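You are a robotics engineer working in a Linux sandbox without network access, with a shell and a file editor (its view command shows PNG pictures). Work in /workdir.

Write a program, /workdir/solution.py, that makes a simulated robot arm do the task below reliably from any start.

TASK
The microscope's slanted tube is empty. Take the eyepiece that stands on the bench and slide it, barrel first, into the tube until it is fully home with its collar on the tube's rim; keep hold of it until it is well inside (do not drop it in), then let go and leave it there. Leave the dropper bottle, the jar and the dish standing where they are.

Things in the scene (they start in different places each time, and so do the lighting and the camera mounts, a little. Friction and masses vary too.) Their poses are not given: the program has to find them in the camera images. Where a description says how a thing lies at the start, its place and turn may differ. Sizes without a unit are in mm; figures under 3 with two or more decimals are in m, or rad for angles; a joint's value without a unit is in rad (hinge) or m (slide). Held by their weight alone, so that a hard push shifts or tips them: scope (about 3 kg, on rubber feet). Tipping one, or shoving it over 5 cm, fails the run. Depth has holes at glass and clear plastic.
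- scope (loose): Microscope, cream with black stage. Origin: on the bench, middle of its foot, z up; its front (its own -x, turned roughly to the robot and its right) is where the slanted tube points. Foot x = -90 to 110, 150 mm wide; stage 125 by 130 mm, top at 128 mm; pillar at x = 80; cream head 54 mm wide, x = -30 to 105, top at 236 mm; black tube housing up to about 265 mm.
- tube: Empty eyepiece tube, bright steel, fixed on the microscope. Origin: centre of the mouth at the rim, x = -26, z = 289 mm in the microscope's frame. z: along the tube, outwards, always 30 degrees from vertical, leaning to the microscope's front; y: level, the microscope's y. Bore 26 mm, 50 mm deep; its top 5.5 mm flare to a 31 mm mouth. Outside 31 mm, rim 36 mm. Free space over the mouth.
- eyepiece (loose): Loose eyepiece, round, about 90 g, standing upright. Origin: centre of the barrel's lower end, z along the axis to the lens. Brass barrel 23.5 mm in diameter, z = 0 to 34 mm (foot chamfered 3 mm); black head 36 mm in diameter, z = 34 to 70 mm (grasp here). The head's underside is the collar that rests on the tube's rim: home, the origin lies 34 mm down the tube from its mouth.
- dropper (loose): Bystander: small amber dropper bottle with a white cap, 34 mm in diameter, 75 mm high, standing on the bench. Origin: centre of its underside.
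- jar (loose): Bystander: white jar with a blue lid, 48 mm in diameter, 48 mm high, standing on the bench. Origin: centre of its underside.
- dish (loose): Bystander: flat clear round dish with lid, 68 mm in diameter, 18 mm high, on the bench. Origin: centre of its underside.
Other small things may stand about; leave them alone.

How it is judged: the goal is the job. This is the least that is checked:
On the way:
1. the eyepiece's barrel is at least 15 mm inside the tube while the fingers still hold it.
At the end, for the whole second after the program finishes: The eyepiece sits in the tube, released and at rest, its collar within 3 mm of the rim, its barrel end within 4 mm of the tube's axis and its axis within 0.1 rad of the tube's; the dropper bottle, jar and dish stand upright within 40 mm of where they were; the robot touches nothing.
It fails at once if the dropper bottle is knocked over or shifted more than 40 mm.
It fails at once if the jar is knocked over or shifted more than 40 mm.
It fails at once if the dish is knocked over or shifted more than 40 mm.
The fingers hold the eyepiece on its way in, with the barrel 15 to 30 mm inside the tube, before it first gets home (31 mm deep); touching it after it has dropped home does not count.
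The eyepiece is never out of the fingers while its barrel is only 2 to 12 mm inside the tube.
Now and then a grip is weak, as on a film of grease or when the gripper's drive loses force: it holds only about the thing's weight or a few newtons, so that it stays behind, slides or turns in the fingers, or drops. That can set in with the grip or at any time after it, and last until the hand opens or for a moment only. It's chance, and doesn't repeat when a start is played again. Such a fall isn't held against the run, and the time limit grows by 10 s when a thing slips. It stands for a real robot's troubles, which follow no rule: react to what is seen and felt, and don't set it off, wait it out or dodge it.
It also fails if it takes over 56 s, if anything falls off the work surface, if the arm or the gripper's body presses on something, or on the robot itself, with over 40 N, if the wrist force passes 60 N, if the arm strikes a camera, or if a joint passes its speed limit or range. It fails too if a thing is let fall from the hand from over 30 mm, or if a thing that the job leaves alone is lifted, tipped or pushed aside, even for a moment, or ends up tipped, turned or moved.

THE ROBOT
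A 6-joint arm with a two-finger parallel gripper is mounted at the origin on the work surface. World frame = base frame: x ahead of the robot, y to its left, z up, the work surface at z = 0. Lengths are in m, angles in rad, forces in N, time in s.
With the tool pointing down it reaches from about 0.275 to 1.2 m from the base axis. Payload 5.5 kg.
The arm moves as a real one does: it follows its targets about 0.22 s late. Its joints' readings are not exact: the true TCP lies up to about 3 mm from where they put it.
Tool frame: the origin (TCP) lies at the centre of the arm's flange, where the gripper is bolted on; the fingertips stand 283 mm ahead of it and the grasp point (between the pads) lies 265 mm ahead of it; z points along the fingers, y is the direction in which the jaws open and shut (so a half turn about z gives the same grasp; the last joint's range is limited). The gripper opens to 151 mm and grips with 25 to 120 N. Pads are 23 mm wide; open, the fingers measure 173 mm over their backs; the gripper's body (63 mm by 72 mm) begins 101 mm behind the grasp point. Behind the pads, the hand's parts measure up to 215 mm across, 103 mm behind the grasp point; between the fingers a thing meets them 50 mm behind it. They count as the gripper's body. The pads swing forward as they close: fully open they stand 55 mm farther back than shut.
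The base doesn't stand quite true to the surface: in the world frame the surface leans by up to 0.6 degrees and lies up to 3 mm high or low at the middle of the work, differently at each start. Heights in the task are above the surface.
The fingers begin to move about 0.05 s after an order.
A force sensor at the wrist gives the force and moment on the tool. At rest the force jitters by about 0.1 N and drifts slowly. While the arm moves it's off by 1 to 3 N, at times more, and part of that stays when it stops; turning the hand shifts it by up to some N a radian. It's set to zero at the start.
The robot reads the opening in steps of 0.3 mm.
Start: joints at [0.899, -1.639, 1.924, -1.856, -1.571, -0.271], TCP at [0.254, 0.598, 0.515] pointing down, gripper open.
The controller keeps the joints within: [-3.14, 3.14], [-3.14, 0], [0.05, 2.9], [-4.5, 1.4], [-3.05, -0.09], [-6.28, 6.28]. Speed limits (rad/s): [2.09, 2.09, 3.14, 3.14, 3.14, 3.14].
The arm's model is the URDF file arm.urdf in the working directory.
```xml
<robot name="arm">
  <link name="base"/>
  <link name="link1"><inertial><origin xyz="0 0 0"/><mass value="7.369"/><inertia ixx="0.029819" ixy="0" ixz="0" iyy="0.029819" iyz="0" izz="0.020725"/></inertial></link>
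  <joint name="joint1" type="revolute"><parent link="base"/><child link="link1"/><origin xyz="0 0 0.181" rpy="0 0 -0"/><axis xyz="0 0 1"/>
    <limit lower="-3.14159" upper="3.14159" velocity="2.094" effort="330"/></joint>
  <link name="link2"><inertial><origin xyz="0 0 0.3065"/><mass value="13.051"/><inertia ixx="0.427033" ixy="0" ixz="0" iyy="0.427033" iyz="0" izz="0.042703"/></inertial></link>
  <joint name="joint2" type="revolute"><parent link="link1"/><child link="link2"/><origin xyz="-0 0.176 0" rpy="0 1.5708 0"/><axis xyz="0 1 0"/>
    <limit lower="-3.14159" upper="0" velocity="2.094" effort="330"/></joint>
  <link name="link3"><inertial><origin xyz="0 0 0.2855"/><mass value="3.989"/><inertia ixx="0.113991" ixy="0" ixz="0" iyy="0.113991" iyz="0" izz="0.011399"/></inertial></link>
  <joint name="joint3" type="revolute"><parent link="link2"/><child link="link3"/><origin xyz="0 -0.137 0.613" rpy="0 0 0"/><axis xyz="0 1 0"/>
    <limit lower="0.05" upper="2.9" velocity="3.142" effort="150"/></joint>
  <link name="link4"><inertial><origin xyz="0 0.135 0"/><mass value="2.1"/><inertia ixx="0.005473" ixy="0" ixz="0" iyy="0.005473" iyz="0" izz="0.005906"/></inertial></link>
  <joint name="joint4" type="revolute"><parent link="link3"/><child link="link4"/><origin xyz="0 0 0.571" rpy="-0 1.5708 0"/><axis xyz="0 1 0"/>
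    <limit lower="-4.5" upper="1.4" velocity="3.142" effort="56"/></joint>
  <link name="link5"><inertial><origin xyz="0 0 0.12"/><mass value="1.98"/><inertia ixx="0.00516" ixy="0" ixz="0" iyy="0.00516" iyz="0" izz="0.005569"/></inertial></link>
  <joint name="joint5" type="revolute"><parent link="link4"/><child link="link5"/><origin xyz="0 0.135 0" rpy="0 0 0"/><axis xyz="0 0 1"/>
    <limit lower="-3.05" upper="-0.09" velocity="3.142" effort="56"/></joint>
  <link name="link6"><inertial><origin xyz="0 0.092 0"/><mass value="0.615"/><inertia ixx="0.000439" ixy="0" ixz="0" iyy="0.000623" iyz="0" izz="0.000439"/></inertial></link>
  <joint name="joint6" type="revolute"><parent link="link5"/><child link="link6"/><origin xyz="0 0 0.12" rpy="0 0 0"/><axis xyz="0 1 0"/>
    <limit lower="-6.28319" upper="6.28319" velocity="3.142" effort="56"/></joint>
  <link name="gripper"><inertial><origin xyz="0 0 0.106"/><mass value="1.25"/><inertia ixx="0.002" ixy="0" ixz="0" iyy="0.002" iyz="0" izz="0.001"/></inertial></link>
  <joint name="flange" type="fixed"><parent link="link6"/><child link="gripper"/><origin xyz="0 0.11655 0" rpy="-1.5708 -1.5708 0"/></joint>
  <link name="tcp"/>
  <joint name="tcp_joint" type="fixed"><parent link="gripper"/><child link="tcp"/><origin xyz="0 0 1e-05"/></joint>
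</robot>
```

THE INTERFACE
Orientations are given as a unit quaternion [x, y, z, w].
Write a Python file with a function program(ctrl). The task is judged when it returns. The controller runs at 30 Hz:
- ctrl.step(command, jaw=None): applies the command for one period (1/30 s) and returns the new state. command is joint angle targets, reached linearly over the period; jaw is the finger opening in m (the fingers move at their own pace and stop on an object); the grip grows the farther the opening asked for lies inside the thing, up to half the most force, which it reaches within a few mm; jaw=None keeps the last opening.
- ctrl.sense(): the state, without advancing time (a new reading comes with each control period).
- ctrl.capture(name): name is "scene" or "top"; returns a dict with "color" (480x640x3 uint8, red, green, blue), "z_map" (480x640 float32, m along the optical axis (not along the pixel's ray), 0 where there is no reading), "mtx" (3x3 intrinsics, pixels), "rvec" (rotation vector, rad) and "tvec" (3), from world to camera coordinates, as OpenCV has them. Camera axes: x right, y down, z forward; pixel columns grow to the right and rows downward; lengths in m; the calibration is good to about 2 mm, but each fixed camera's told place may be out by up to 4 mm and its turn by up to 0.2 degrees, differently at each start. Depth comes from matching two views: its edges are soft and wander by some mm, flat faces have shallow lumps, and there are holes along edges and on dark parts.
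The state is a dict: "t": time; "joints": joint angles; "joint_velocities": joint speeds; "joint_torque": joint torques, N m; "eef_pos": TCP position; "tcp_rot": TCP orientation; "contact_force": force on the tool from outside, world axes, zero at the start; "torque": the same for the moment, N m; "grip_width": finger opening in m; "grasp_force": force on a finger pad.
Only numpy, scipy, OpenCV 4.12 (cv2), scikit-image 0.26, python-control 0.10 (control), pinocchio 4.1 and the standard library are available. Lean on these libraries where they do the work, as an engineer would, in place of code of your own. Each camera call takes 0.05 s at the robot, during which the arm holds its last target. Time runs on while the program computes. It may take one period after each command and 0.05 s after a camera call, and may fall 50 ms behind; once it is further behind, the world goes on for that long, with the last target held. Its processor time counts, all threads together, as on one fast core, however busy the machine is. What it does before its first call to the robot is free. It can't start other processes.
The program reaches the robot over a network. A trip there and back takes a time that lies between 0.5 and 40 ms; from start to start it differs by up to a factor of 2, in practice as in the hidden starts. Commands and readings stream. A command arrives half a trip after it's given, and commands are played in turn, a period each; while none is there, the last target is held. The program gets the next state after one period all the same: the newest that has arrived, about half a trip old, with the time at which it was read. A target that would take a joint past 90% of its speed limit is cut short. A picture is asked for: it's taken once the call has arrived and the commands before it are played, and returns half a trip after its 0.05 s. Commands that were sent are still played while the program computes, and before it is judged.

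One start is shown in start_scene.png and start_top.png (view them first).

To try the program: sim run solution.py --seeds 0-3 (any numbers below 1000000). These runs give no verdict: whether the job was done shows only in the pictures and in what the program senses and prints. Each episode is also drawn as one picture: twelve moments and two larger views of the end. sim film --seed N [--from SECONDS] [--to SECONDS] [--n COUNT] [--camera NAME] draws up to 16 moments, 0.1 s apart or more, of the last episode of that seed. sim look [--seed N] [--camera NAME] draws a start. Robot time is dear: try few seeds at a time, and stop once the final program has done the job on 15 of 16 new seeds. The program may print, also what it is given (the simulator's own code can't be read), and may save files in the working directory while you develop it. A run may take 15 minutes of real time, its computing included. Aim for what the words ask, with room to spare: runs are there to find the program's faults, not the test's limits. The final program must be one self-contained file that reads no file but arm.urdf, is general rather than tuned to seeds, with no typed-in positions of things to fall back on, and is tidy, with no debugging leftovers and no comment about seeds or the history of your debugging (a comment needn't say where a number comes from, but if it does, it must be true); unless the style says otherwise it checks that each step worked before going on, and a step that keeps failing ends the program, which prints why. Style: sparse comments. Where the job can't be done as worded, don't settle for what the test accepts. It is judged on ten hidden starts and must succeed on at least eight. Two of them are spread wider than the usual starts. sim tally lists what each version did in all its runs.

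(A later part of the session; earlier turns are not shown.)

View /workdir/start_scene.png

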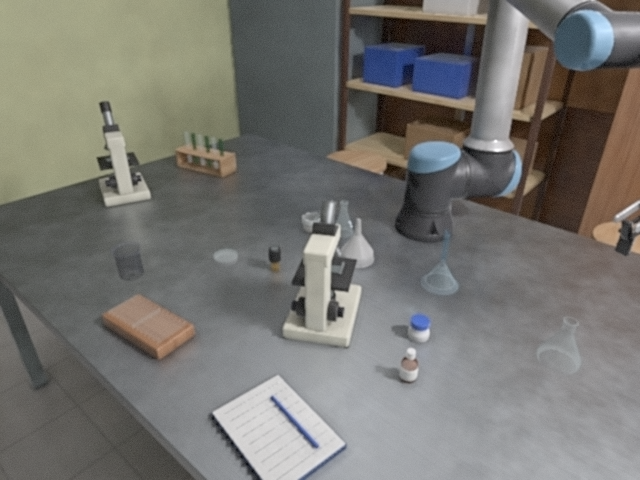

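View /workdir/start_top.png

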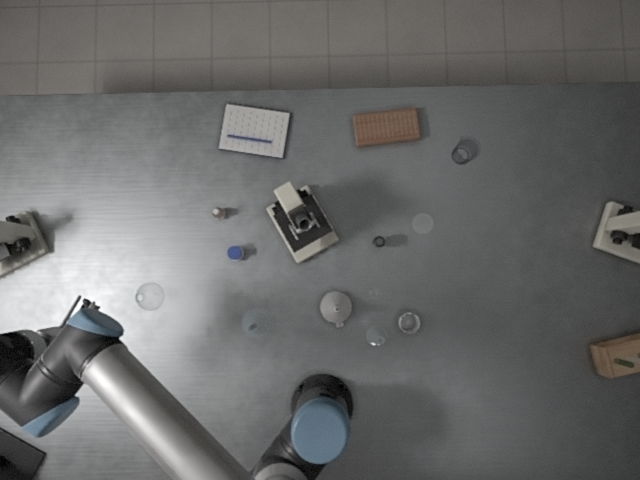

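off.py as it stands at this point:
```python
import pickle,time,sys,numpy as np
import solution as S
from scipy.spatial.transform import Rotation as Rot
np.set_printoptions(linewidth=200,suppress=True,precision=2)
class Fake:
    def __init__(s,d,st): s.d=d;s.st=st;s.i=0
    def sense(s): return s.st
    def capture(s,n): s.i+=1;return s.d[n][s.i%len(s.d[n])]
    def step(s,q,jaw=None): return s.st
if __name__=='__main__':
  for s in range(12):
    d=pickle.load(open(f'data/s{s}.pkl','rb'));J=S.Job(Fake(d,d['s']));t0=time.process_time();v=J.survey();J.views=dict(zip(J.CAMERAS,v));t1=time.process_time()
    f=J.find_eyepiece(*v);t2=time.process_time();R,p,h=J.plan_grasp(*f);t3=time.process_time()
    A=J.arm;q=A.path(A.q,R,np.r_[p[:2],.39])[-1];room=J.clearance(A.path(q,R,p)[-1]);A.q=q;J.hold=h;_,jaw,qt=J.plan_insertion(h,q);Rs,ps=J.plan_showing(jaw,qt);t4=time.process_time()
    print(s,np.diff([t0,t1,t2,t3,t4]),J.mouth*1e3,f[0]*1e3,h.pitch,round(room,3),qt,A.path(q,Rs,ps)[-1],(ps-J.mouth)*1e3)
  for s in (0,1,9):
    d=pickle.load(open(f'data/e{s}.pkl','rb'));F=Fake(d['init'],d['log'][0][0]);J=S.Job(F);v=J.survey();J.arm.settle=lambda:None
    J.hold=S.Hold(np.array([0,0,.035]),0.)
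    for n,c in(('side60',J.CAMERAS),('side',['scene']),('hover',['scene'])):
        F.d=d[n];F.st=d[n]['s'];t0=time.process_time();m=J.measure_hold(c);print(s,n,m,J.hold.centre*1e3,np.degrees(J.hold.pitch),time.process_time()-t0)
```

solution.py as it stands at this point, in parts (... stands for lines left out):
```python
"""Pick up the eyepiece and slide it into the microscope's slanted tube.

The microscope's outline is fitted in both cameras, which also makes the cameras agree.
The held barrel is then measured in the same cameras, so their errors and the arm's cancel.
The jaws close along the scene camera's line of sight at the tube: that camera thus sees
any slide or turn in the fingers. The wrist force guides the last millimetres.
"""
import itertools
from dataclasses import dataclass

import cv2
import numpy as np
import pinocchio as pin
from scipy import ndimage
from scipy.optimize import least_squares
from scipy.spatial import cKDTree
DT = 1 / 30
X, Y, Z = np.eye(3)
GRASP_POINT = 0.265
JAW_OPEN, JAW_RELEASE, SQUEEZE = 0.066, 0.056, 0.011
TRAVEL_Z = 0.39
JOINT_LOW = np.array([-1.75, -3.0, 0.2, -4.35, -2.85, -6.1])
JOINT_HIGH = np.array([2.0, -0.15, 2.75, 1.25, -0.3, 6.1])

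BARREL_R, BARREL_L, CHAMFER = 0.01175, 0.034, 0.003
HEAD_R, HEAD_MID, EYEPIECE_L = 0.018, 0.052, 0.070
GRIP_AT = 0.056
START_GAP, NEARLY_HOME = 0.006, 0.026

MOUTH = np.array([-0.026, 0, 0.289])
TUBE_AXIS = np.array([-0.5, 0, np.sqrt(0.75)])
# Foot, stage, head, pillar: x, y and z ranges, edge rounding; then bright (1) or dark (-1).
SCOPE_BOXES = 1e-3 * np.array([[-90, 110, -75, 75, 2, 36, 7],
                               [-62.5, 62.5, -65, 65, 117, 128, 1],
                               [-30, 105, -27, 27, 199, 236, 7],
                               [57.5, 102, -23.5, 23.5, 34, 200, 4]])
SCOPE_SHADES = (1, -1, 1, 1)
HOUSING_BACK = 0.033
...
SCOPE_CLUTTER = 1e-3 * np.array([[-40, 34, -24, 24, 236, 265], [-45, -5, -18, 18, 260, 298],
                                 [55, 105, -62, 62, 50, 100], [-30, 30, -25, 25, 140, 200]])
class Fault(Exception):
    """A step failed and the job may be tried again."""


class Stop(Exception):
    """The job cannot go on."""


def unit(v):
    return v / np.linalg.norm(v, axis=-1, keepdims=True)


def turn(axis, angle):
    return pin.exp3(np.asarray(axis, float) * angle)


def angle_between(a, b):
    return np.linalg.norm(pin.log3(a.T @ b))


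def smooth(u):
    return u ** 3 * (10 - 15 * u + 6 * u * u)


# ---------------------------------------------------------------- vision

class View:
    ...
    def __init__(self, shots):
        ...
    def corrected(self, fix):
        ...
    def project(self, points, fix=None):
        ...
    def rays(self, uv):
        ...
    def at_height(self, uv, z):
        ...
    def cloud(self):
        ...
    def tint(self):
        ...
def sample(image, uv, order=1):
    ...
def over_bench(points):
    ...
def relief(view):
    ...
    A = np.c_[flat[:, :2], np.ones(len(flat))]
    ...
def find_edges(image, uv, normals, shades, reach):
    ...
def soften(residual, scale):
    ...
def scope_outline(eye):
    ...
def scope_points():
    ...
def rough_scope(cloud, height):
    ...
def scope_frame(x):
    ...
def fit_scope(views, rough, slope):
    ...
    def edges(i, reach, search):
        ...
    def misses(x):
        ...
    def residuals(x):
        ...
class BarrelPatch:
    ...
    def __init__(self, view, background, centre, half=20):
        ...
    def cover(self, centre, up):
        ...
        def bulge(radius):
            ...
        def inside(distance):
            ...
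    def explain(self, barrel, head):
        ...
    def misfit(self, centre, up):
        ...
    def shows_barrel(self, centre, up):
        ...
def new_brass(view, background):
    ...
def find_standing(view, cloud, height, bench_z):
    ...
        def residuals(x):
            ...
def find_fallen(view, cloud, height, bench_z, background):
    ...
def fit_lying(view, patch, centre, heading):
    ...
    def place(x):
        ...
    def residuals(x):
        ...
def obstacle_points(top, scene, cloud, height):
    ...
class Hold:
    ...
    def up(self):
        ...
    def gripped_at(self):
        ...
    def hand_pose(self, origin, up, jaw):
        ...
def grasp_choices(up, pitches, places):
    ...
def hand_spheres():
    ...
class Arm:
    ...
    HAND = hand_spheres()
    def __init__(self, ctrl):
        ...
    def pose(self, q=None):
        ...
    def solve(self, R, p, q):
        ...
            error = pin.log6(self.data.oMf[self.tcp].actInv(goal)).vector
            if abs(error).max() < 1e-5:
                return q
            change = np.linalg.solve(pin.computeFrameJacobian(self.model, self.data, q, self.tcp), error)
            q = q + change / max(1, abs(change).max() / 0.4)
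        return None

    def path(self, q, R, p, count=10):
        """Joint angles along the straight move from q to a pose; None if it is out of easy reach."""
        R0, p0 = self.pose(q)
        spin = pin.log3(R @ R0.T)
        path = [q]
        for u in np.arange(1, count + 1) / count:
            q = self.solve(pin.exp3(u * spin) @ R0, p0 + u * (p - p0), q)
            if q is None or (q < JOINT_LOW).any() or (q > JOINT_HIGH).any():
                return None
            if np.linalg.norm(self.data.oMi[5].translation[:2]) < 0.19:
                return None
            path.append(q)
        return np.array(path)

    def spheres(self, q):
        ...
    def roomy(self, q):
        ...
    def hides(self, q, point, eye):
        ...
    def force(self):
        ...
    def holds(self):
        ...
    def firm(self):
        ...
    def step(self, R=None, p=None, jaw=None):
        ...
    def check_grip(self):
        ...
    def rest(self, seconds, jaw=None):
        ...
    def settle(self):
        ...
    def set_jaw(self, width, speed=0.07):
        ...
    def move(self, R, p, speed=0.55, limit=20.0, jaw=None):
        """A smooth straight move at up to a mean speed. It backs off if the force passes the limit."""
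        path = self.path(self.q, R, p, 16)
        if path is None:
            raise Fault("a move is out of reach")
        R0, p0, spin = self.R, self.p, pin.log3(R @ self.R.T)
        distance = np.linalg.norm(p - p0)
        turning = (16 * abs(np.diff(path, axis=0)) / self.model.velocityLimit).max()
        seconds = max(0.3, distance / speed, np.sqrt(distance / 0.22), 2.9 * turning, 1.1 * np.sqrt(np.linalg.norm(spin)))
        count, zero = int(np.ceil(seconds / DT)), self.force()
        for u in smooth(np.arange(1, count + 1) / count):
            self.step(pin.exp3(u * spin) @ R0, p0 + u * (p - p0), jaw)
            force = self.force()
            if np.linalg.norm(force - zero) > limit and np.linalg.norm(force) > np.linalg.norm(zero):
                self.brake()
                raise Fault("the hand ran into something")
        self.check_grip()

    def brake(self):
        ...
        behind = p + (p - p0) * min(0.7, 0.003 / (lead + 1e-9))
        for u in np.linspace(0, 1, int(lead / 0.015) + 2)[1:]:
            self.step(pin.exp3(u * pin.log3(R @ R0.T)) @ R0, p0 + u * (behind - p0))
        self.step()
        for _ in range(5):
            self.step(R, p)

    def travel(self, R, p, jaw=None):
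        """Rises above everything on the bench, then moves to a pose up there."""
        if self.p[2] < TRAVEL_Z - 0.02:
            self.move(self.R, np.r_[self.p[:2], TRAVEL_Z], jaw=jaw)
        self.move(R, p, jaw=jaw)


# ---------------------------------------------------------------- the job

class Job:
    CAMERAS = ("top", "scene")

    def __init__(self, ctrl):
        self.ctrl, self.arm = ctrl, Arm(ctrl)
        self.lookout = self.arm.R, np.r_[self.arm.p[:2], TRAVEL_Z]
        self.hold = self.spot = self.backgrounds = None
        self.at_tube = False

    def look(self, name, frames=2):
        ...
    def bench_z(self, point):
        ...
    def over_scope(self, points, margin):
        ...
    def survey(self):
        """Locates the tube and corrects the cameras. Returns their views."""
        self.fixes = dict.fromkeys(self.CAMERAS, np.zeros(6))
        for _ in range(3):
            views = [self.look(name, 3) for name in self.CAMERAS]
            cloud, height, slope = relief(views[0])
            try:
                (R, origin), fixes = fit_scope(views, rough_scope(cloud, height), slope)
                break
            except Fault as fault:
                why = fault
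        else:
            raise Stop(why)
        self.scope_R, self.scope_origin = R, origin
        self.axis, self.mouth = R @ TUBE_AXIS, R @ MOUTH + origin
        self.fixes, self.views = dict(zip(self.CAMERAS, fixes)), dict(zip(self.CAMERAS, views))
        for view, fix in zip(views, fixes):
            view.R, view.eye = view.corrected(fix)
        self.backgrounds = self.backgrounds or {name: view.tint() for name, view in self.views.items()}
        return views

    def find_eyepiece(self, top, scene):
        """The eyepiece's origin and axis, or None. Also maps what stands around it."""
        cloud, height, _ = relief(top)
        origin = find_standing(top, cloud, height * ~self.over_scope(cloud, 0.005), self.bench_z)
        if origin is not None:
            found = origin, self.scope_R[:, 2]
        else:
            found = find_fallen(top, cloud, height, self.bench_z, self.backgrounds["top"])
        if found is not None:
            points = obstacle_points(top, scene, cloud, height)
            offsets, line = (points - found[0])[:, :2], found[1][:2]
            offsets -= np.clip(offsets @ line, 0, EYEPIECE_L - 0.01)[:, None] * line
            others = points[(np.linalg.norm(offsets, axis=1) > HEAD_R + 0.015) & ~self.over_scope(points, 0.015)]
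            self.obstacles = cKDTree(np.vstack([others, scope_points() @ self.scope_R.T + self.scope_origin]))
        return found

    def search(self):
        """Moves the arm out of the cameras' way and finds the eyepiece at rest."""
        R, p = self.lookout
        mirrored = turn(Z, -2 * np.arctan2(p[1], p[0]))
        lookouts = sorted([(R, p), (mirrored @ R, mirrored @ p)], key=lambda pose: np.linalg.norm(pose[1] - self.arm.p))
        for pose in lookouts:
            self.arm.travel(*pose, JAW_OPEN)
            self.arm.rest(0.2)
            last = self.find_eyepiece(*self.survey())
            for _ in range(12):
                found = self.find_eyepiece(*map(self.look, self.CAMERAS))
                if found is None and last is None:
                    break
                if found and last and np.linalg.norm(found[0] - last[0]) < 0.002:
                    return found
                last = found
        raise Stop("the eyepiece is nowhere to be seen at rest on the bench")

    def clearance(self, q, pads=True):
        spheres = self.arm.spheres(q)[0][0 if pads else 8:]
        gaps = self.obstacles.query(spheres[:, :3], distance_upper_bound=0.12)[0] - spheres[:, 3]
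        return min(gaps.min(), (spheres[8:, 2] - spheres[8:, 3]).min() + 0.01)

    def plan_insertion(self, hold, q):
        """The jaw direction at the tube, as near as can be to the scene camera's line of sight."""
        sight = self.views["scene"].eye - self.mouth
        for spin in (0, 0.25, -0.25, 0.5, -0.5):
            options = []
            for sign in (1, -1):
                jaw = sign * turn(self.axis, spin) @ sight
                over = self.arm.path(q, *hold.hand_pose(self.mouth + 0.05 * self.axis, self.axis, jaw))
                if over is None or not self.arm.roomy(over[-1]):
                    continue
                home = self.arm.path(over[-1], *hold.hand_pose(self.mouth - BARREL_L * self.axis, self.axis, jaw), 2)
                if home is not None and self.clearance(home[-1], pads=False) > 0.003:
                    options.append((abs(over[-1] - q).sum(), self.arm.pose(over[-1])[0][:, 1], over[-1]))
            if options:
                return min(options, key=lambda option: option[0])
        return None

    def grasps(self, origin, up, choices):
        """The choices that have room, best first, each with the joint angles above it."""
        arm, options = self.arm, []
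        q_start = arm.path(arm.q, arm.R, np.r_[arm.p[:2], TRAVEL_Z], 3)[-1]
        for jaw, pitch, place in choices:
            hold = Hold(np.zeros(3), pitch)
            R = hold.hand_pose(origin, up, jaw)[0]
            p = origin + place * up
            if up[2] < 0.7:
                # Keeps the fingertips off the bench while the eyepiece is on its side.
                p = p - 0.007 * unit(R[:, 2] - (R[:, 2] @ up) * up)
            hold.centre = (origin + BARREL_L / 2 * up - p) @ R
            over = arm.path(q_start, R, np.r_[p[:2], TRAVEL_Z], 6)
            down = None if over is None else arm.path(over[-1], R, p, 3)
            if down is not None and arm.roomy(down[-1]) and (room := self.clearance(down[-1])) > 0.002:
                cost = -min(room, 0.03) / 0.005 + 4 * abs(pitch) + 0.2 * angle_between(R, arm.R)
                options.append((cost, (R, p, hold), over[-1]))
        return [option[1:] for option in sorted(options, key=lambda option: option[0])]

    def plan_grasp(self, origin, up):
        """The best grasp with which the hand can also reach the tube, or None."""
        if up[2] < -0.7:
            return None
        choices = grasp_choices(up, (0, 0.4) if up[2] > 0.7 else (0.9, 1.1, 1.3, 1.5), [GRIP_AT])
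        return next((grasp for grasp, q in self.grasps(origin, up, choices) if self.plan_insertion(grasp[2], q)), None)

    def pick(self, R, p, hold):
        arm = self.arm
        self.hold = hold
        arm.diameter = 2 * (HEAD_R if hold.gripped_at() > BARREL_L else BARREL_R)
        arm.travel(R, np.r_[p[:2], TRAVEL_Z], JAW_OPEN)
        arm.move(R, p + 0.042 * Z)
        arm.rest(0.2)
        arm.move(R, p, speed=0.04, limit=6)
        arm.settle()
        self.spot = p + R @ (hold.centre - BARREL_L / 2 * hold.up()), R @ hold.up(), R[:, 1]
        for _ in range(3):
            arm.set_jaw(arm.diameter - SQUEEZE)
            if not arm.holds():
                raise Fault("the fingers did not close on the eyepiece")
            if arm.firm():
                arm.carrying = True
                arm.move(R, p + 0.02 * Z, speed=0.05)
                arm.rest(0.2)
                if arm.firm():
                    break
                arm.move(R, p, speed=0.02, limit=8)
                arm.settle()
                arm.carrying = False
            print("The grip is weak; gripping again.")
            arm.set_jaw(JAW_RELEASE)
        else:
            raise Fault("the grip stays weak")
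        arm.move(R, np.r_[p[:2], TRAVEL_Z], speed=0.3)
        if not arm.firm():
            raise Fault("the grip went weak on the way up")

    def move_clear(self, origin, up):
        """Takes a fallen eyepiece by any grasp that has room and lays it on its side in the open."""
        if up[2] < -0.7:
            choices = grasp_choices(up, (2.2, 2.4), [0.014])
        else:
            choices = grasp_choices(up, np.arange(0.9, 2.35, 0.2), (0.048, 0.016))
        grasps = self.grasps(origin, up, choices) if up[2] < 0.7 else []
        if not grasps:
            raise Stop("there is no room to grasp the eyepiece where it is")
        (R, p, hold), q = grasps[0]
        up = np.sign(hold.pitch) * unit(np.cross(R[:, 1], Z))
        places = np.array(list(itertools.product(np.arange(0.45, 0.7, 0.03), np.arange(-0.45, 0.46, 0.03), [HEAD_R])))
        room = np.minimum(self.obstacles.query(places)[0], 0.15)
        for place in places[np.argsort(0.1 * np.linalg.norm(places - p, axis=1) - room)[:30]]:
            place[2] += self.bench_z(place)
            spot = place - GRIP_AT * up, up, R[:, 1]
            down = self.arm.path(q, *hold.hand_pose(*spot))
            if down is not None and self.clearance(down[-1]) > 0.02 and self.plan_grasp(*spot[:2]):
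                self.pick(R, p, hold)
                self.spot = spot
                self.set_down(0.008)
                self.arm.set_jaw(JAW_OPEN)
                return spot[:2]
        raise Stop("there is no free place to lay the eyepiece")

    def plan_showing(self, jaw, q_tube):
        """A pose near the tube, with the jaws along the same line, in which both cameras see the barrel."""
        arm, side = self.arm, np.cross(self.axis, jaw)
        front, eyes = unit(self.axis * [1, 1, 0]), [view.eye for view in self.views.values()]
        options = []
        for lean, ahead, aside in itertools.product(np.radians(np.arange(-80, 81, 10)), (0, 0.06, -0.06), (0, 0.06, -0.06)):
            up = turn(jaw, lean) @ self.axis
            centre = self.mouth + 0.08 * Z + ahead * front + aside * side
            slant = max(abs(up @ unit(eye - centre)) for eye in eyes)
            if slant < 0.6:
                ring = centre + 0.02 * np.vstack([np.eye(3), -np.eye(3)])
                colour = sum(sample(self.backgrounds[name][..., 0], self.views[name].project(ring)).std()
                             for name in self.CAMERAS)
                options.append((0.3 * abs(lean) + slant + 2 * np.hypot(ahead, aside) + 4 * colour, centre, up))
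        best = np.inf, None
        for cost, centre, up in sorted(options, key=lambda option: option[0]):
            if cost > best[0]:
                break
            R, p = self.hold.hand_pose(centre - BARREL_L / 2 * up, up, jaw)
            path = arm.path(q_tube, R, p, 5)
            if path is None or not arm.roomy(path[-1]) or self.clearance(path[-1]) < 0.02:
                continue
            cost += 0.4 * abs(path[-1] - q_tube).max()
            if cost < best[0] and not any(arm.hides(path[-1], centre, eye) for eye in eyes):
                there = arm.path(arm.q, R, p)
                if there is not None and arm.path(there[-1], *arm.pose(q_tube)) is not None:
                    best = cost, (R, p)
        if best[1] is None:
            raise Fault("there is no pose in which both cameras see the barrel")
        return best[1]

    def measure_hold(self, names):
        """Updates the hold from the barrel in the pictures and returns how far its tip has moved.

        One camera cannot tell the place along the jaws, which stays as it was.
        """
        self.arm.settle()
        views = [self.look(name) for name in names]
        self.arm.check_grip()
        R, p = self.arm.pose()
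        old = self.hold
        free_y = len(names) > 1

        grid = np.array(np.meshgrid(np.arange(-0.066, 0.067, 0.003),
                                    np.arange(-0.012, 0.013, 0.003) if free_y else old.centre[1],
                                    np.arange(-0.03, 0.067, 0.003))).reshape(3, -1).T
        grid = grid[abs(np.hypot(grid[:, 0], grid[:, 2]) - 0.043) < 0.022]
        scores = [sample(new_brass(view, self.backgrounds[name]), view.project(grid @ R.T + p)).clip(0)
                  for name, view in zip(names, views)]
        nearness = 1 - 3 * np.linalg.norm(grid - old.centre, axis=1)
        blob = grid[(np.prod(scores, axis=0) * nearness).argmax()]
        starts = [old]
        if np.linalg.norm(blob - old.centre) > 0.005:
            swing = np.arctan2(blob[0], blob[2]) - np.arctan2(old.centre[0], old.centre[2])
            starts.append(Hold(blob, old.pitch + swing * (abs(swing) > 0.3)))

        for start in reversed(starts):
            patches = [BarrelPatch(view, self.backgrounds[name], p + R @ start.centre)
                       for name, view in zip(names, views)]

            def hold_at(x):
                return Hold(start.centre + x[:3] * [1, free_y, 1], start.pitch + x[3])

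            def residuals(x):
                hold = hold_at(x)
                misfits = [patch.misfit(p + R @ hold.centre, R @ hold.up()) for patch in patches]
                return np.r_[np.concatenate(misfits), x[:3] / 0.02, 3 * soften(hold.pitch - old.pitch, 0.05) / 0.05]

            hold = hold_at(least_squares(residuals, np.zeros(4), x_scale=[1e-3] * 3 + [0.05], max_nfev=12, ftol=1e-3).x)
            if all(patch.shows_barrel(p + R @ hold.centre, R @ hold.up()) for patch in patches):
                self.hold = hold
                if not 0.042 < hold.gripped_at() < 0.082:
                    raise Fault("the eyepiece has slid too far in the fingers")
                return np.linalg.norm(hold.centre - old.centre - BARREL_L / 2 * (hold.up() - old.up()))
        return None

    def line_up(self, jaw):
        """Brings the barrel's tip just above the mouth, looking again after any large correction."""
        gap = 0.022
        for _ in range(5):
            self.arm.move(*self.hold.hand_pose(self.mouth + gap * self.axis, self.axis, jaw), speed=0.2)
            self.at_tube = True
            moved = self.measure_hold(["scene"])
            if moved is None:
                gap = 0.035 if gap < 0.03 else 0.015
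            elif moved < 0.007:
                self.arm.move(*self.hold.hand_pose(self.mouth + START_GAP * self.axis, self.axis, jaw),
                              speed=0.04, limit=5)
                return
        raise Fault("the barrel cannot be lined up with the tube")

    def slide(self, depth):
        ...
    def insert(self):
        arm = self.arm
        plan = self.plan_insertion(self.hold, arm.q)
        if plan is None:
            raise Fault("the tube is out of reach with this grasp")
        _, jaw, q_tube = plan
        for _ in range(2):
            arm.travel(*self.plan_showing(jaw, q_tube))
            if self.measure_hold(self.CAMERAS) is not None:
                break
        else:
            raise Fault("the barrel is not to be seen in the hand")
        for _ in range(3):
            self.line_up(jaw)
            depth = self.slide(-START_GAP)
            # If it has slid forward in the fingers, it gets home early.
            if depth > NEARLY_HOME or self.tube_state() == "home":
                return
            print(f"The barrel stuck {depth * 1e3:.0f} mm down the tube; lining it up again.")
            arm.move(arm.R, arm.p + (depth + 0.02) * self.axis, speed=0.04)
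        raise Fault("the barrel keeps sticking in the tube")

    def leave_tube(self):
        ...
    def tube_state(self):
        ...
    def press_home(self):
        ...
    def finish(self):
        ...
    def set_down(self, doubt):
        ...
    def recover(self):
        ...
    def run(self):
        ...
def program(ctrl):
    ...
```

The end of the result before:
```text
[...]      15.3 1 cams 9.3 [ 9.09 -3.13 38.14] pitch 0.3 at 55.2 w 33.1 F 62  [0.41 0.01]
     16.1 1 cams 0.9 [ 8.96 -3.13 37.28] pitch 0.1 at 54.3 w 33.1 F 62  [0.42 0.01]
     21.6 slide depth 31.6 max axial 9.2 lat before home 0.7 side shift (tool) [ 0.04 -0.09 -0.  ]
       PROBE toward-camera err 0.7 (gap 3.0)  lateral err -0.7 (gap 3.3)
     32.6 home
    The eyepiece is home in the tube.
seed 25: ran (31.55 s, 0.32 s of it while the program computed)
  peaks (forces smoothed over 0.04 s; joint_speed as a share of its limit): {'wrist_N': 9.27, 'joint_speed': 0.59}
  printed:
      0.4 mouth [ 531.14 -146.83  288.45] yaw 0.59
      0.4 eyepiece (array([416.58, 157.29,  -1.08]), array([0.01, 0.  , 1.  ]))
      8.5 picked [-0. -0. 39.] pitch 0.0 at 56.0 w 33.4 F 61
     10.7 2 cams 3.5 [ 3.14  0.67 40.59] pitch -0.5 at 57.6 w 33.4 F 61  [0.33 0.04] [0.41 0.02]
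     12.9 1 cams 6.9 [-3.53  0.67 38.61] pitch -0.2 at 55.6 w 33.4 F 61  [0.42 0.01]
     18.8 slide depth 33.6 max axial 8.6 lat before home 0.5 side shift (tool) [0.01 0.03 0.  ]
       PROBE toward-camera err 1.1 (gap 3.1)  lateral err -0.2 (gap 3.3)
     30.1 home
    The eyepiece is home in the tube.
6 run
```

```bash
cd /workdir; python - <<'E'
t=open('solution.py').read()
t=t.replace("MOUTH = np.array([-0.026, 0, 0.289])\n","MOUTH = np.array([-0.026, 0, 0.289])\nAIM_TRIM = np.array([0.0004, 0, 0.0013])  # the cameras' mean aiming error, found by touch\n")
t=t.replace("R @ MOUTH + origin","R @ (MOUTH + AIM_TRIM) + origin")
open('solution.py','w').write(t)
E
cat > v19.py <<'E'
from off import *
from scipy.spatial import cKDTree
d=pickle.load(open('data/s0.pkl','rb'));J=S.Job(Fake(d,d['s']));J.survey();A=J.arm;q0=A.q.copy();rng=np.random.default_rng(0);bad=0;N=150;pit=[];tm=[]
for k in range(N):
    o=np.array([rng.uniform(.40,.80),rng.uniform(-.22,.2),0]);yaw=rng.uniform(-.15,1.45);R=S.turn(S.Z,yaw)
    J.scope_R,J.scope_origin,J.axis,J.mouth=R,o,R@S.TUBE_AXIS,R@S.MOUTH+o;J.obstacles=cKDTree(S.scope_points()@R.T+o)
    while True:
        e=np.array([rng.uniform(.33,.76),rng.uniform(-.48,.48),0])
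        if not J.over_scope(e,.045):break
    up=S.Z
    if k%3==2: up=S.turn(S.Z,rng.uniform(0,6.28))@S.X;e=e+[0,0,.018]-.05*up
    A.q=q0;A.R,A.p=A.pose(q0);why=None;t0=time.process_time()
    g=J.plan_grasp(e,up)
    if g is None: why='grasp'
    else:
        Rg,p,J.hold=g;q=A.path(q0,A.R,np.r_[A.p[:2],.39])[-1];q=A.path(q,Rg,np.r_[p[:2],.39],16)
        if q is None: why='to grasp'
        else:
            A.q=q[-1];pl=J.plan_insertion(J.hold,A.q);pit.append(J.hold.pitch)
            try:
                Rs,ps=J.plan_showing(pl[1],pl[2]);P1=A.path(A.q,Rs,ps,16);P2=A.path(P1[-1],*J.hold.hand_pose(J.mouth+.022*J.axis,J.axis,pl[1]),16)
                c=min(J.clearance(x,pads=False) for x in np.vstack([P1,P2]));sf=sum(not A.roomy(x) for x in np.vstack([P1,P2]))
                if c<.015: why='clear %.3f'%c
                Rl,plk=J.lookout;M=S.turn(S.Z,-2*np.arctan2(plk[1],plk[0]))
                for nm,x in(('lift',A.q),('show',P1[-1]),('tube',P2[-1])):
                    f=[A.path(x,*ps_,16) is None for ps_ in((Rl,plk),(M@Rl,M@plk))]
                    if any(f): why=(why or '')+f' lookout from {nm} {f}'
            except Exception as ex: why=repr(ex)
    tm.append(time.process_time()-t0)
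    if why: bad+=1;print(k,why,o[:2],round(yaw,2),e,up,g and g[2].pitch)
print(bad,N,np.unique(np.abs(pit),return_counts=True),max(tm))
E
OMP_NUM_THREADS=1 python v19.py
cat > inj_inv.py <<'E'
_fe=Job.find_eyepiece;_I={}
def _f(s,top,sc):
    r=_fe(s,top,sc)
    if _I: return r
    _I[1]=1;o,up=r;a=s.arm
    (R,p,h),q=[g for g in s.grasps(o,up,[(Y,.9,.052),(-Y,-.9,.052),(X,.9,.052),(-X,-.9,.052)])][0]
    s.pick(R,p,h);u=np.sign(h.pitch)*unit(np.cross(R[:,1],Z));o2=o+(HEAD_R+.005)*Z-.05*u
    a.move(*h.hand_pose(o2+.003*Z,u,R[:,1]));a.settle();a.carrying=False;a.set_jaw(JAW_OPEN);o2[2]-=.005
    h2=Hold(np.zeros(3),np.sign(h.pitch)*2.2);R2=h2.hand_pose(o2,u,R[:,1])[0];p2=o2+.014*u+.007*Z;h2.centre=(o2+.017*u-p2)@R2
    a.move(R2,p2+.02*Z);a.move(R2,p2);a.settle();a.set_jaw(.012);a.move(R2,p2+.08*Z)
    R3,p3=h2.hand_pose(o+.074*Z,-Z,R[:,1]);a.move(R3,p3+.02*Z);a.move(R3,p3);a.settle();a.set_jaw(JAW_OPEN);print(_t(s),'inverted')
    return None
Job.find_eyepiece=_f
E
cat > inj_press.py <<'E'
_ts=Job.tube_state;_I={}
def _f(s):
    r=_ts(s)
    if not _I: _I[1]=1;return 'proud'
    return r
Job.tube_state=_f
E
cat solution.py dev_tail.py inj_inv.py > dev.py; sim run dev.py --seeds 0; cat solution.py dev_tail.py inj_press.py > dev.py; sim run dev.py --seeds 26
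```

```text
3  lookout from show [False, True] lookout from tube [False, True] [0.75 0.01] 0.33 [ 0.51 -0.45  0.  ] [0. 0. 1.] 0
5  lookout from lift [False, True] lookout from show [True, True] lookout from tube [True, True] [0.8  0.19] 0.95 [0.65 0.15 0.02] [-0.77  0.64  0.  ] -0.9
7  lookout from show [False, True] lookout from tube [False, True] [0.54 0.02] 0.36 [ 0.59 -0.16  0.  ] [0. 0. 1.] 0
8  lookout from lift [False, True] [0.56 0.15] 0.21 [ 0.57 -0.36  0.02] [ 0.49 -0.87  0.  ] 0.9
9  lookout from show [False, True] lookout from tube [False, True] [ 0.71 -0.12] 1.25 [ 0.36 -0.16  0.  ] [0. 0. 1.] 0
10  lookout from show [False, True] lookout from tube [False, True] [ 0.46 -0.03] 1.12 [ 0.43 -0.43  0.  ] [0. 0. 1.] 0
11  lookout from show [False, True] lookout from tube [False, True] [ 0.56 -0.14] -0.0 [ 0.57 -0.27  0.02] [ 0.93 -0.36  0.  ] -0.9
14  lookout from show [False, True] lookout from tube [False, True] [ 0.78 -0.03] 1.06 [0.53 0.08 0.02] [ 0.22 -0.98  0.  ] 0.9
15  lookout from show [False, True] lookout from tube [False, True] [0.57 0.09] 0.99 [ 0.73 -0.37  0.  ] [0. 0. 1.] 0
17  lookout from lift [False, True] [0.79 0.18] 0.09 [0.73 0.42 0.02] [ 0.44 -0.9   0.  ] 1.3
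20  lookout from lift [False, True] [ 0.65 -0.21] 1.0 [0.39 0.25 0.02] [-1.   -0.08  0.  ] 1.3
22  lookout from show [False, True] lookout from tube [False, True] [0.57 0.19] 0.75 [ 0.44 -0.25  0.  ] [0. 0. 1.] 0
25  lookout from tube [False, True] [0.65 0.18] 0.44 [ 0.69 -0.34  0.  ] [0. 0. 1.] 0
26  lookout from lift [False, True] [0.56 0.16] -0.08 [ 0.66 -0.04  0.02] [ 0.48 -0.88  0.  ] 0.9
27 grasp [ 0.4  -0.07] -0.02 [ 0.61 -0.22  0.  ] [0. 0. 1.] None
28  lookout from tube [False, True] [0.68 0.18] 0.05 [ 0.7  -0.42  0.  ] [0. 0. 1.] 0
29  lookout from show [False, True] lookout from tube [False, True] [ 0.55 -0.04] 0.63 [0.77 0.22 0.02] [-0.36  0.93  0.  ] -0.9
30  lookout from show [False, True] lookout from tube [False, True] [0.51 0.14] 1.26 [ 0.55 -0.15  0.  ] [0. 0. 1.] 0
32 clear -0.018 [0.67 0.18] 1.33 [0.65 0.3  0.02] [0.02 1.   0.  ] -0.9
40  lookout from tube [False, True] [0.71 0.16] 0.05 [ 0.36 -0.41  0.  ] [0. 0. 1.] 0
41  lookout from lift [False, True] lookout from show [False, True] lookout from tube [False, True] [0.75 0.05] 0.64 [0.42 0.12 0.02] [-0.41  0.91  0.  ] -0.9
42  lookout from show [False, True] lookout from tube [False, True] [ 0.68 -0.03] 0.66 [ 0.67 -0.39  0.  ] [0. 0. 1.] 0
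44  lookout from lift [False, True] [0.47 0.18] 1.13 [0.55 0.17 0.02] [ 0.86 -0.52  0.  ] 0.9
46  lookout from show [False, True] lookout from tube [False, True] [ 0.71 -0.02] 0.53 [ 0.71 -0.4   0.  ] [0. 0. 1.] 0
50  lookout from show [False, True] lookout from tube [False, True] [ 0.74 -0.04] 1.42 [0.7  0.39 0.02] [-0.99  0.15  0.  ] 0.9
51  lookout from show [False, True] lookout from tube [False, True] [0.75 0.07] 0.32 [ 0.37 -0.1   0.  ] [0. 0. 1.] 0
57  lookout from show [False, True] lookout from tube [False, True] [ 0.76 -0.18] 0.96 [ 0.47 -0.31  0.  ] [0. 0. 1.] 0
58  lookout from show [False, True] lookout from tube [False, True] [ 0.67 -0.07] 0.38 [ 0.74 -0.29  0.  ] [0. 0. 1.] 0
60  lookout from show [False, True] [0.49 0.01] -0.13 [0.64 0.21 0.  ] [0. 0. 1.] 0.4
61  lookout from show [False, True] lookout from tube [False, True] [0.66 0.04] -0.03 [0.44 0.07 0.  ] [0. 0. 1.] 0
62  lookout from show [False, True] lookout from tube [False, True] [0.56 0.2 ] 1.33 [0.41 0.13 0.02] [-0.33 -0.94  0.  ] 0.9
64  lookout from show [False, True] lookout from tube [False, True] [0.5  0.13] 0.79 [ 0.53 -0.23  0.  ] [0. 0. 1.] 0
65  lookout from show [False, True] lookout from tube [False, True] [ 0.43 -0.21] 0.78 [0.37 0.43 0.02] [0.78 0.62 0.  ] -0.9
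68 Fault('there is no pose in which both cameras see the barrel') [ 0.42 -0.14] 1.36 [0.38 0.38 0.02] [ 0.44 -0.9   0.  ] 0.9
70  lookout from show [False, True] lookout from tube [False, True] [0.7  0.07] 1.31 [ 0.68 -0.31  0.  ] [0. 0. 1.] 0
72  lookout from tube [True, False] [ 0.44 -0.22] 0.37 [ 0.76 -0.23  0.  ] [0. 0. 1.] 0
74  lookout from lift [False, True] lookout from show [False, True] lookout from tube [False, True] [0.79 0.02] 1.42 [0.65 0.3  0.02] [ 0.76 -0.65  0.  ] 1.3
77 Fault('there is no pose in which both cameras see the barrel') [0.44 0.04] 0.51 [0.64 0.21 0.02] [-0.86 -0.51  0.  ] 1.5
78  lookout from show [False, True] lookout from tube [False, True] [ 0.69 -0.  ] 0.59 [ 0.45 -0.26  0.  ] [0. 0. 1.] 0
80  lookout from lift [False, True] [ 0.59 -0.02] 0.26 [0.37 0.24 0.02] [ 0.56 -0.83  0.  ] 1.1
83  lookout from show [False, True] lookout from tube [False, True] [0.48 0.05] 1.11 [ 0.55 -0.33  0.02] [0.74 0.67 0.  ] -0.9
84  lookout from tube [False, True] [0.6  0.12] 0.2 [0.36 0.05 0.  ] [0. 0. 1.] 0
89  lookout from show [False, True] lookout from tube [False, True] [0.57 0.13] -0.02 [0.71 0.37 0.02] [-0.07  1.    0.  ] -0.9
90 grasp [ 0.4  -0.02] 0.14 [0.75 0.38 0.  ] [0. 0. 1.] None
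91  lookout from show [False, True] lookout from tube [False, True] [0.78 0.03] 0.67 [0.69 0.15 0.  ] [0. 0. 1.] 0
92  lookout from show [False, True] lookout from tube [False, True] [0.5  0.17] 0.55 [ 0.64 -0.04  0.02] [0.41 0.91 0.  ] -0.9
93 to grasp [0.52 0.02] 0.08 [ 0.34 -0.06  0.  ] [0. 0. 1.] -0.4
96  lookout from show [False, True] lookout from tube [False, True] [0.48 0.11] 1.24 [ 0.39 -0.21  0.  ] [0. 0. 1.] 0
98  lookout from show [False, True] lookout from tube [False, True] [ 0.52 -0.12] 0.89 [0.45 0.3  0.02] [-0.13  0.99  0.  ] -0.9
99  lookout from show [False, True] lookout from tube [False, True] [0.67 0.02] 0.86 [ 0.72 -0.32  0.  ] [0. 0. 1.] 0
100  lookout from show [False, True] lookout from tube [False, True] [ 0.46 -0.17] -0.03 [ 0.56 -0.32  0.  ] [0. 0. 1.] -0.4
101  lookout from lift [False, True] lookout from show [False, True] lookout from tube [False, True] [ 0.72 -0.21] 0.45 [ 0.56 -0.31  0.02] [-0.62  0.79  0.  ] -0.9
104  lookout from lift [False, True] [ 0.64 -0.17] -0.02 [0.52 0.4  0.02] [-0.98  0.17  0.  ] 0.9
106  lookout from show [False, True] [0.53 0.15] 0.28 [0.33 0.21 0.  ] [0. 0. 1.] 0.4
108  lookout from tube [True, False] [ 0.4  -0.14] 0.52 [ 0.49 -0.37  0.  ] [0. 0. 1.] 0
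109  lookout from show [False, True] lookout from tube [False, True] [0.57 0.04] 0.45 [ 0.63 -0.26  0.  ] [0. 0. 1.] 0
112  lookout from show [False, True] lookout from tube [False, True] [ 0.7  -0.11] 1.35 [ 0.34 -0.3   0.  ] [0. 0. 1.] 0
115  lookout from tube [False, True] [0.64 0.11] 0.15 [ 0.47 -0.12  0.  ] [0. 0. 1.] 0
116  lookout from lift [False, True] lookout from show [False, True] lookout from tube [False, True] [ 0.6  -0.02] 1.17 [0.37 0.37 0.02] [ 0.76 -0.64  0.  ] 0.9
117  lookout from tube [True, False] [ 0.43 -0.22] 0.32 [0.5  0.45 0.  ] [0. 0. 1.] 0
121  lookout from show [False, True] lookout from tube [False, True] [0.49 0.02] 1.12 [ 0.47 -0.24  0.  ] [0. 0. 1.] 0
122 TypeError("'NoneType' object is not subscriptable") [ 0.69 -0.02] 0.09 [0.34 0.27 0.02] [ 0.64 -0.77  0.  ] 0.9
123  lookout from show [False, True] lookout from tube [False, True] [ 0.76 -0.01] 0.1 [ 0.43 -0.04  0.  ] [0. 0. 1.] 0
124  lookout from show [False, True] lookout from tube [False, True] [0.74 0.05] 0.29 [ 0.69 -0.47  0.  ] [0. 0. 1.] 0
125  lookout from show [False, True] lookout from tube [False, True] [ 0.69 -0.05] 0.65 [0.4  0.36 0.02] [0.31 0.95 0.  ] -0.9
132  lookout from show [True, False] [ 0.66 -0.14] -0.09 [0.75 0.3  0.  ] [0. 0. 1.] 0
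134  lookout from lift [False, True] lookout from show [False, True] lookout from tube [False, True] [0.7  0.14] 0.07 [ 0.67 -0.07  0.02] [-0.46  0.89  0.  ] -1.5
137  lookout from show [False, True] lookout from tube [False, True] [ 0.71 -0.14] 0.32 [0.63 0.04 0.02] [0.27 0.96 0.  ] -0.9
138  lookout from show [False, True] lookout from tube [False, True] [ 0.64 -0.21] 0.03 [ 0.4  -0.14  0.  ] [0. 0. 1.] 0
139  lookout from tube [False, True] [0.4  0.17] 0.23 [ 0.45 -0.12  0.  ] [0. 0. 1.] 0.4
140  lookout from lift [False, True] lookout from show [False, True] lookout from tube [False, True] [ 0.78 -0.07] 0.54 [0.49 0.42 0.02] [-0.66  0.75  0.  ] -0.9
141  lookout from show [False, True] lookout from tube [False, True] [0.43 0.06] 1.0 [ 0.49 -0.28  0.  ] [0. 0. 1.] 0
143 Fault('there is no pose in which both cameras see the barrel') [0.48 0.07] 1.06 [ 0.39 -0.16  0.02] [-0.46  0.89  0.  ] -1.5
146  lookout from lift [False, True] [0.58 0.15] 0.77 [ 0.49 -0.19  0.02] [ 0.44 -0.9   0.  ] 0.9
148  lookout from show [False, True] lookout from tube [False, True] [0.56 0.12] 1.28 [ 0.43 -0.45  0.  ] [0. 0. 1.] 0
75 150 (array([0. , 0.4, 0.9, 1.1, 1.3, 1.5]), array([87, 10, 41,  1,  5,  3])) 2.2136683439999985
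seed 0: stopped at 56.00 s: out of time (56.0 s, 0.69 s of it while the program computed)
  peaks (forces smoothed over 0.04 s; joint_speed as a share of its limit): {'wrist_N': 30.84, 'joint_speed': 0.6}
  printed:
      0.4 mouth [553.87 -39.76 291.  ] yaw 0.33
      0.4 eyepiece (array([527.71, 341.49,   3.92]), array([-0.  , -0.01,  1.  ]))
      8.1 picked [27.42 -0.   21.76] pitch 51.6 at 52.0 w 33.1 F 61
     18.8 inverted
     22.7 mouth [553.89 -39.7  290.98] yaw 0.33
     22.7 eyepiece (array([526.15, 343.12,  74.04]), array([-0., -0., -1.]))
     23.2 eyepiece (array([526.12, 343.04,  74.04]), array([-0., -0., -1.]))
     30.3 picked [-1.69  0.    7.42] pitch -126.1 at 14.0 w 18.9 F 61
     34.6 put back
     43.7 picked [-26.2    0.    29.73] pitch -51.6 at 56.0 w 32.6 F 61
     48.5 2 cams 3.2 [-25.31  -0.89  32.82] pitch -52.1 at 57.1 w 32.6 F 61  [0.33 0.03] [0.33 0.03] [0.40 0.02] [0.41 0.01]
     50.3 1 cams 2.8 [-28.11  -0.89  33.3 ] pitch -51.9 at 59.7 w 32.6 F 61  [0.41 0.01]
seed 0 drawn, picture: /workdir/pics/film_40_0.png
1 run
seed 26: ran (31.69 s, 0.33 s of it while the program computed)
  peaks (forces smoothed over 0.04 s; joint_speed as a share of its limit): {'wrist_N': 9.19, 'joint_speed': 0.62}
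  printed:
      0.4 mouth [580.92 -73.97 287.71] yaw 0.87
      0.4 eyepiece (array([ 527.86, -265.8 ,   -2.54]), array([-0.,  0.,  1.]))
     10.0 picked [ 0.  0. 39.] pitch 0.0 at 56.0 w 33.1 F 61
     12.0 2 cams 3.2 [ 2.37  0.31 41.15] pitch -0.2 at 58.1 w 33.1 F 61  [0.35 0.01] [0.44 0.01]
     14.0 1 cams 5.8 [-2.45  0.31 37.82] pitch -0.1 at 54.8 w 33.1 F 61  [0.40 0.02]
     19.8 slide depth 33.3 max axial 8.6 lat before home 0.6 side shift (tool) [-0.03  0.05 -0.  ]
     21.9 home
    The collar is not on the rim; pressing it home.
     27.7 slide depth 32.4 max axial 7.9 lat before home 0.5 side shift (tool) [ 0.03 -0.02  0.  ]
     30.2 home
    The eyepiece is home in the tube.
seed 26 drawn, picture: /workdir/pics/film_41_26.png
1 run
```

```bash
cd /workdir; python - <<'E'
t=open('solution.py').read()
def rep(a,b):
    global t
    assert t.count(a)==1,(t.count(a),a)
    t=t.replace(a,b)
def between(a,b,new):
    global t
    i=t.index(a);j=t.index(b,i);t=t[:i]+new+t[j:]
between("\n    def travel(self, R, p, jaw=None):","\n\n# ---------------------------------------------------------------- the job","")
t=t.replace("self.arm.travel(","self.travel(").replace("arm.travel(","self.travel(")
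rep("def path(self, q, R, p, count=10):","def path(self, q, R, p, count=16):")
rep("path = self.path(self.q, R, p, 16)","path = self.path(self.q, R, p)")
rep("turning = (16 * abs(np.diff(path, axis=0))","turning = ((len(path) - 1) * abs(np.diff(path, axis=0))")
rep("def smooth(u):",'''def pointing_down(R):
    """The least turn of a hand's rotation that makes it point straight down."""
    return pin.Quaternion.FromTwoVectors(R[:, 2].copy(), -Z).matrix() @ R


def smooth(u):''')
rep("self.lookout = self.arm.R, np.r_[self.arm.p[:2], TRAVEL_Z]","self.lookout = np.r_[self.arm.p[:2], TRAVEL_Z]")
rep("self.hold = self.spot = self.backgrounds = None","self.hold = self.spot = self.backgrounds = self.obstacles = None")
between("        if found is not None:\n            points = obstacle_points","        return found",'''        points = obstacle_points(top, scene, cloud, height)
        points = points[~self.over_scope(points, 0.015)]
        if found:
            offsets, line = (points - found[0])[:, :2], found[1][:2]
            offsets -= np.clip(offsets @ line, 0, EYEPIECE_L - 0.01)[:, None] * line
            points = points[np.linalg.norm(offsets, axis=1) > HEAD_R + 0.015]
        self.obstacles = cKDTree(np.vstack([points, scope_points() @ self.scope_R.T + self.scope_origin]))
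''')
between("        R, p = self.lookout\n","            self.arm.rest(0.2)\n            last",'''        for p in sorted([self.lookout, self.lookout * [1, -1, 1]], key=lambda p: np.linalg.norm(p - self.arm.p)):
            self.travel(pointing_down(self.arm.R), p, JAW_OPEN)
''')
between("    def plan_insertion","    def grasps",'''    def free_path(self, q, R, p):
        """The joint angles at the end of a straight move, or None if it is not clear all the way."""
        path = self.arm.path(q, R, p)
        if path is not None and all(self.clearance(q) > 0.012 for q in path[1:]):
            return path[-1]
        return None

    def route(self, q, R, p):
        """Poses that lead to a pose above the bench, and the last joint angles; or None."""
        R0, p0 = self.arm.pose(q)
        hub = np.array([0.6, (p0[1] + p[1]) / 2, TRAVEL_Z + 0.02])
        level0, level = pointing_down(R0), pointing_down(R)
        for vias in ([], [level], [level0], [level0, level]):
            poses, at = [(via, hub) for via in vias] + [(R, p)], q
            for pose in poses:
                at = None if at is None else self.free_path(at, *pose)
            if at is not None:
                return poses, at
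        return None

    def travel(self, R, p, jaw=None):
        """Rises above everything on the bench, then moves to a pose up there."""
        arm = self.arm
        if arm.p[2] < TRAVEL_Z - 0.01:
            arm.move(arm.R, np.r_[arm.p[:2], TRAVEL_Z], jaw=jaw)
        route = self.route(arm.q, R, p)
        if route is None:
            raise Fault("there is no clear way for the arm")
        for pose in route[0]:
            arm.move(*pose, jaw=jaw)

    def plan_insertion(self, hold, q):
        """The jaw direction at the tube, as near as can be to the scene camera's line of sight,
        and the pose in which to show the barrel first; or None."""
        arm, sight = self.arm, self.views["scene"].eye - self.mouth
        for spin in (0, 0.25, -0.25, 0.5, -0.5):
            options = []
            for sign in (1, -1):
                R, p = hold.hand_pose(self.mouth + LOOK_GAP * self.axis, self.axis, sign * turn(self.axis, spin) @ sight)
                route = self.route(q, R, p)
                if route is not None and arm.roomy(route[1]):
                    home = arm.path(route[1], R, p - (LOOK_GAP + BARREL_L) * self.axis, 2)
                    if home is not None and self.clearance(home[-1], pads=False) > 0.003:
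                        options.append((abs(route[1] - q).sum() + 2 * len(route[0]), R[:, 1], route[1]))
            for _, jaw, q_tube in sorted(options, key=first):
                if showing := self.plan_showing(hold, jaw, q, q_tube):
                    return jaw, showing
        return None

    def plan_showing(self, hold, jaw, q, q_tube):
        """A pose near the tube, with the jaws along the same line, in which both cameras see the barrel."""
        arm, eyes = self.arm, [view.eye for view in self.views.values()]
        front, side = unit(self.axis * [1, 1, 0]), np.cross(self.axis, jaw)
        options = []
        for ahead, aside in itertools.product((0, 0.06, -0.06), repeat=2):
            centre = self.mouth + 0.08 * Z + ahead * front + aside * side
            ring = centre + 0.02 * np.vstack([np.eye(3), -np.eye(3)])
            patchy = sum(sample(self.backgrounds[name][..., 0], view.project(ring)).std()
                         for name, view in self.views.items())
            for lean in np.radians(np.arange(-90, 91, 10)):
                up = turn(jaw, lean) @ self.axis
                slant = max(abs(up @ unit(eye - centre)) for eye in eyes)
                if slant < 0.6:
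                    options.append((0.3 * abs(lean) + slant + 2 * np.hypot(ahead, aside) + 4 * patchy, centre, up))
        usable = []
        for cost, centre, up in sorted(options, key=first):
            pose = hold.hand_pose(centre - BARREL_L / 2 * up, up, jaw)
            path = arm.path(q_tube, *pose, 5)
            if path is not None and arm.roomy(path[-1]) and not any(arm.hides(path[-1], centre, eye) for eye in eyes):
                usable.append((cost + 0.4 * abs(path[-1] - q_tube).max(), pose))
        for _, pose in sorted(usable, key=first)[:6]:
            route = self.route(q, *pose)
            if route is not None and self.free_path(route[1], *arm.pose(q_tube)) is not None:
                return pose
        return None

''')
between("    def plan_showing(self, jaw, q_tube):","    def measure_hold","")
rep("START_GAP, NEARLY_HOME = 0.006, 0.026","LOOK_GAP, START_GAP, NEARLY_HOME = 0.022, 0.006, 0.026")
rep("        gap = 0.022\n","        gap = LOOK_GAP\n")
rep("def unit(v):","first = operator.itemgetter(0)\n\n\ndef unit(v):")
rep("import itertools\n","import itertools\nimport operator\n")
rep('''"""The choices that have room, best first, each with the joint angles above it."""''','''"""Yields the choices that have room, best first, each with the joint angles above it."""''')
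rep("""                options.append((cost, (R, p, hold), over[-1]))
        return [option[1:] for option in sorted(options, key=lambda option: option[0])]
""","""                options.append((cost, R, p, hold))
        for _, R, p, hold in sorted(options, key=first)[:12]:
            route = self.route(q_start, R, np.r_[p[:2], TRAVEL_Z])
            if route is not None and arm.path(route[1], R, p) is not None:
                yield (R, p, hold), route[1]
""")
between("        choices = grasp_choices(up, (0, 0.4)","    def pick",'''        for pitches in ([0], [0.35], [0.7]) if up[2] > 0.7 else [(0.9, 1.1, 1.3, 1.5)]:
            for grasp, q in self.grasps(origin, up, grasp_choices(up, pitches, [GRIP_AT])):
                if self.plan_insertion(grasp[2], q):
                    return grasp
        return None

''')
rep("""        grasps = self.grasps(origin, up, choices) if up[2] < 0.7 else []
        if not grasps:
""","""        best = next(self.grasps(origin, up, choices), None) if up[2] < 0.7 else None
        if best is None:
""")
rep("(R, p, hold), q = grasps[0]","(R, p, hold), q = best")
between("        plan = self.plan_insertion(self.hold, arm.q)","        for _ in range(3):\n            self.line_up",'''        plan = self.plan_insertion(self.hold, arm.q)
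        if plan is None:
            raise Fault("the tube is out of reach with this grasp")
        jaw, showing = plan
        self.travel(*showing)
        if all(self.measure_hold(self.CAMERAS) is None for _ in range(2)):
            raise Fault("the barrel is not to be seen in the hand")
''')
open('solution.py','w').write(t)
E
cat > v19.py <<'E'
from off import *
from scipy.spatial import cKDTree
d=pickle.load(open('data/s0.pkl','rb'));J=S.Job(Fake(d,d['s']));J.survey();A=J.arm;q0=A.q.copy();rng=np.random.default_rng(int(sys.argv[1]));bad=0;N=100;pit=[];tm=[];vias=[]
for k in range(N):
    o=np.array([rng.uniform(.40,.80),rng.uniform(-.22,.2),0]);yaw=rng.uniform(-.15,1.45);R=S.turn(S.Z,yaw)
    J.scope_R,J.scope_origin,J.axis,J.mouth=R,o,R@S.TUBE_AXIS,R@S.MOUTH+o;J.obstacles=cKDTree(S.scope_points()@R.T+o)
    while True:
        e=np.array([rng.uniform(.33,.76),rng.uniform(-.48,.48),0])
        if not J.over_scope(e,.045):break
    up=S.Z
    if k%3==2: up=S.turn(S.Z,rng.uniform(0,6.28))@S.X;e=e+[0,0,.018]-.05*up
    A.q=q0;A.R,A.p=A.pose(q0);why=None;t0=time.process_time()
    g=J.plan_grasp(e,up);tm.append(time.process_time()-t0)
    if g is None: why='grasp'
    else:
        Rg,p,J.hold=g;q=A.path(q0,A.R,np.r_[A.p[:2],.39])[-1];r=J.route(q,Rg,np.r_[p[:2],.39]);q=r[1]
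        jaw,sh=J.plan_insertion(J.hold,q);pit.append(J.hold.pitch);r2=J.route(q,*sh);vias.append(len(r[0])+len(r2[0])-2)
        qt=J.free_path(r2[1],*J.hold.hand_pose(J.mouth+.022*J.axis,J.axis,jaw))
        for nm,x in(('lift',q),('show',r2[1]),('tube',qt)):
            Rx,px=A.pose(x)
            if px[2]<.38: x=A.path(x,Rx,np.r_[px[:2],.39])[-1]
            f=[J.route(x,S.pointing_down(Rx),l) is None for l in(J.lookout,J.lookout*[1,-1,1])]
            if any(f): why=(why or '')+f' lookout from {nm} {f}'
            if J.route(x,Rg,np.r_[p[:2],.39]) is None: why=(why or '')+' back from '+nm
    if why: bad+=1;print(k,why,o[:2],round(yaw,2),e,up,g and g[2].pitch)
print(bad,N,np.unique(np.abs(pit),return_counts=True),np.bincount(vias),np.percentile(tm,[50,90,100]))
E
export OMP_NUM_THREADS=1; for i in 0 1 2; do python v19.py $i > t$i.txt 2>&1 & done; wait; cat t?.txt
```

```text
5  lookout from show [False, True] lookout from tube [False, True] [0.8  0.19] 0.95 [0.65 0.15 0.02] [-0.77  0.64  0.  ] -0.9
1 100 (array([0.  , 0.35, 0.7 , 0.9 , 1.1 , 1.3 , 1.5 ]), array([60,  5,  2, 26,  1,  5,  1])) [97  3] [ 0.35  0.54 13.56]
0 100 (array([0.  , 0.35, 0.9 , 1.1 , 1.3 , 1.5 ]), array([57, 10, 26,  3,  1,  3])) [99  1] [0.39 1.43 8.15]
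38  back from tube [ 0.47 -0.16] 0.54 [0.54 0.48 0.02] [ 0.97 -0.23  0.  ] -0.9
1 100 (array([0.  , 0.35, 0.9 , 1.1 , 1.3 , 1.5 ]), array([63,  4, 25,  2,  4,  2])) [98  2] [0.35 0.46 7.84]
```

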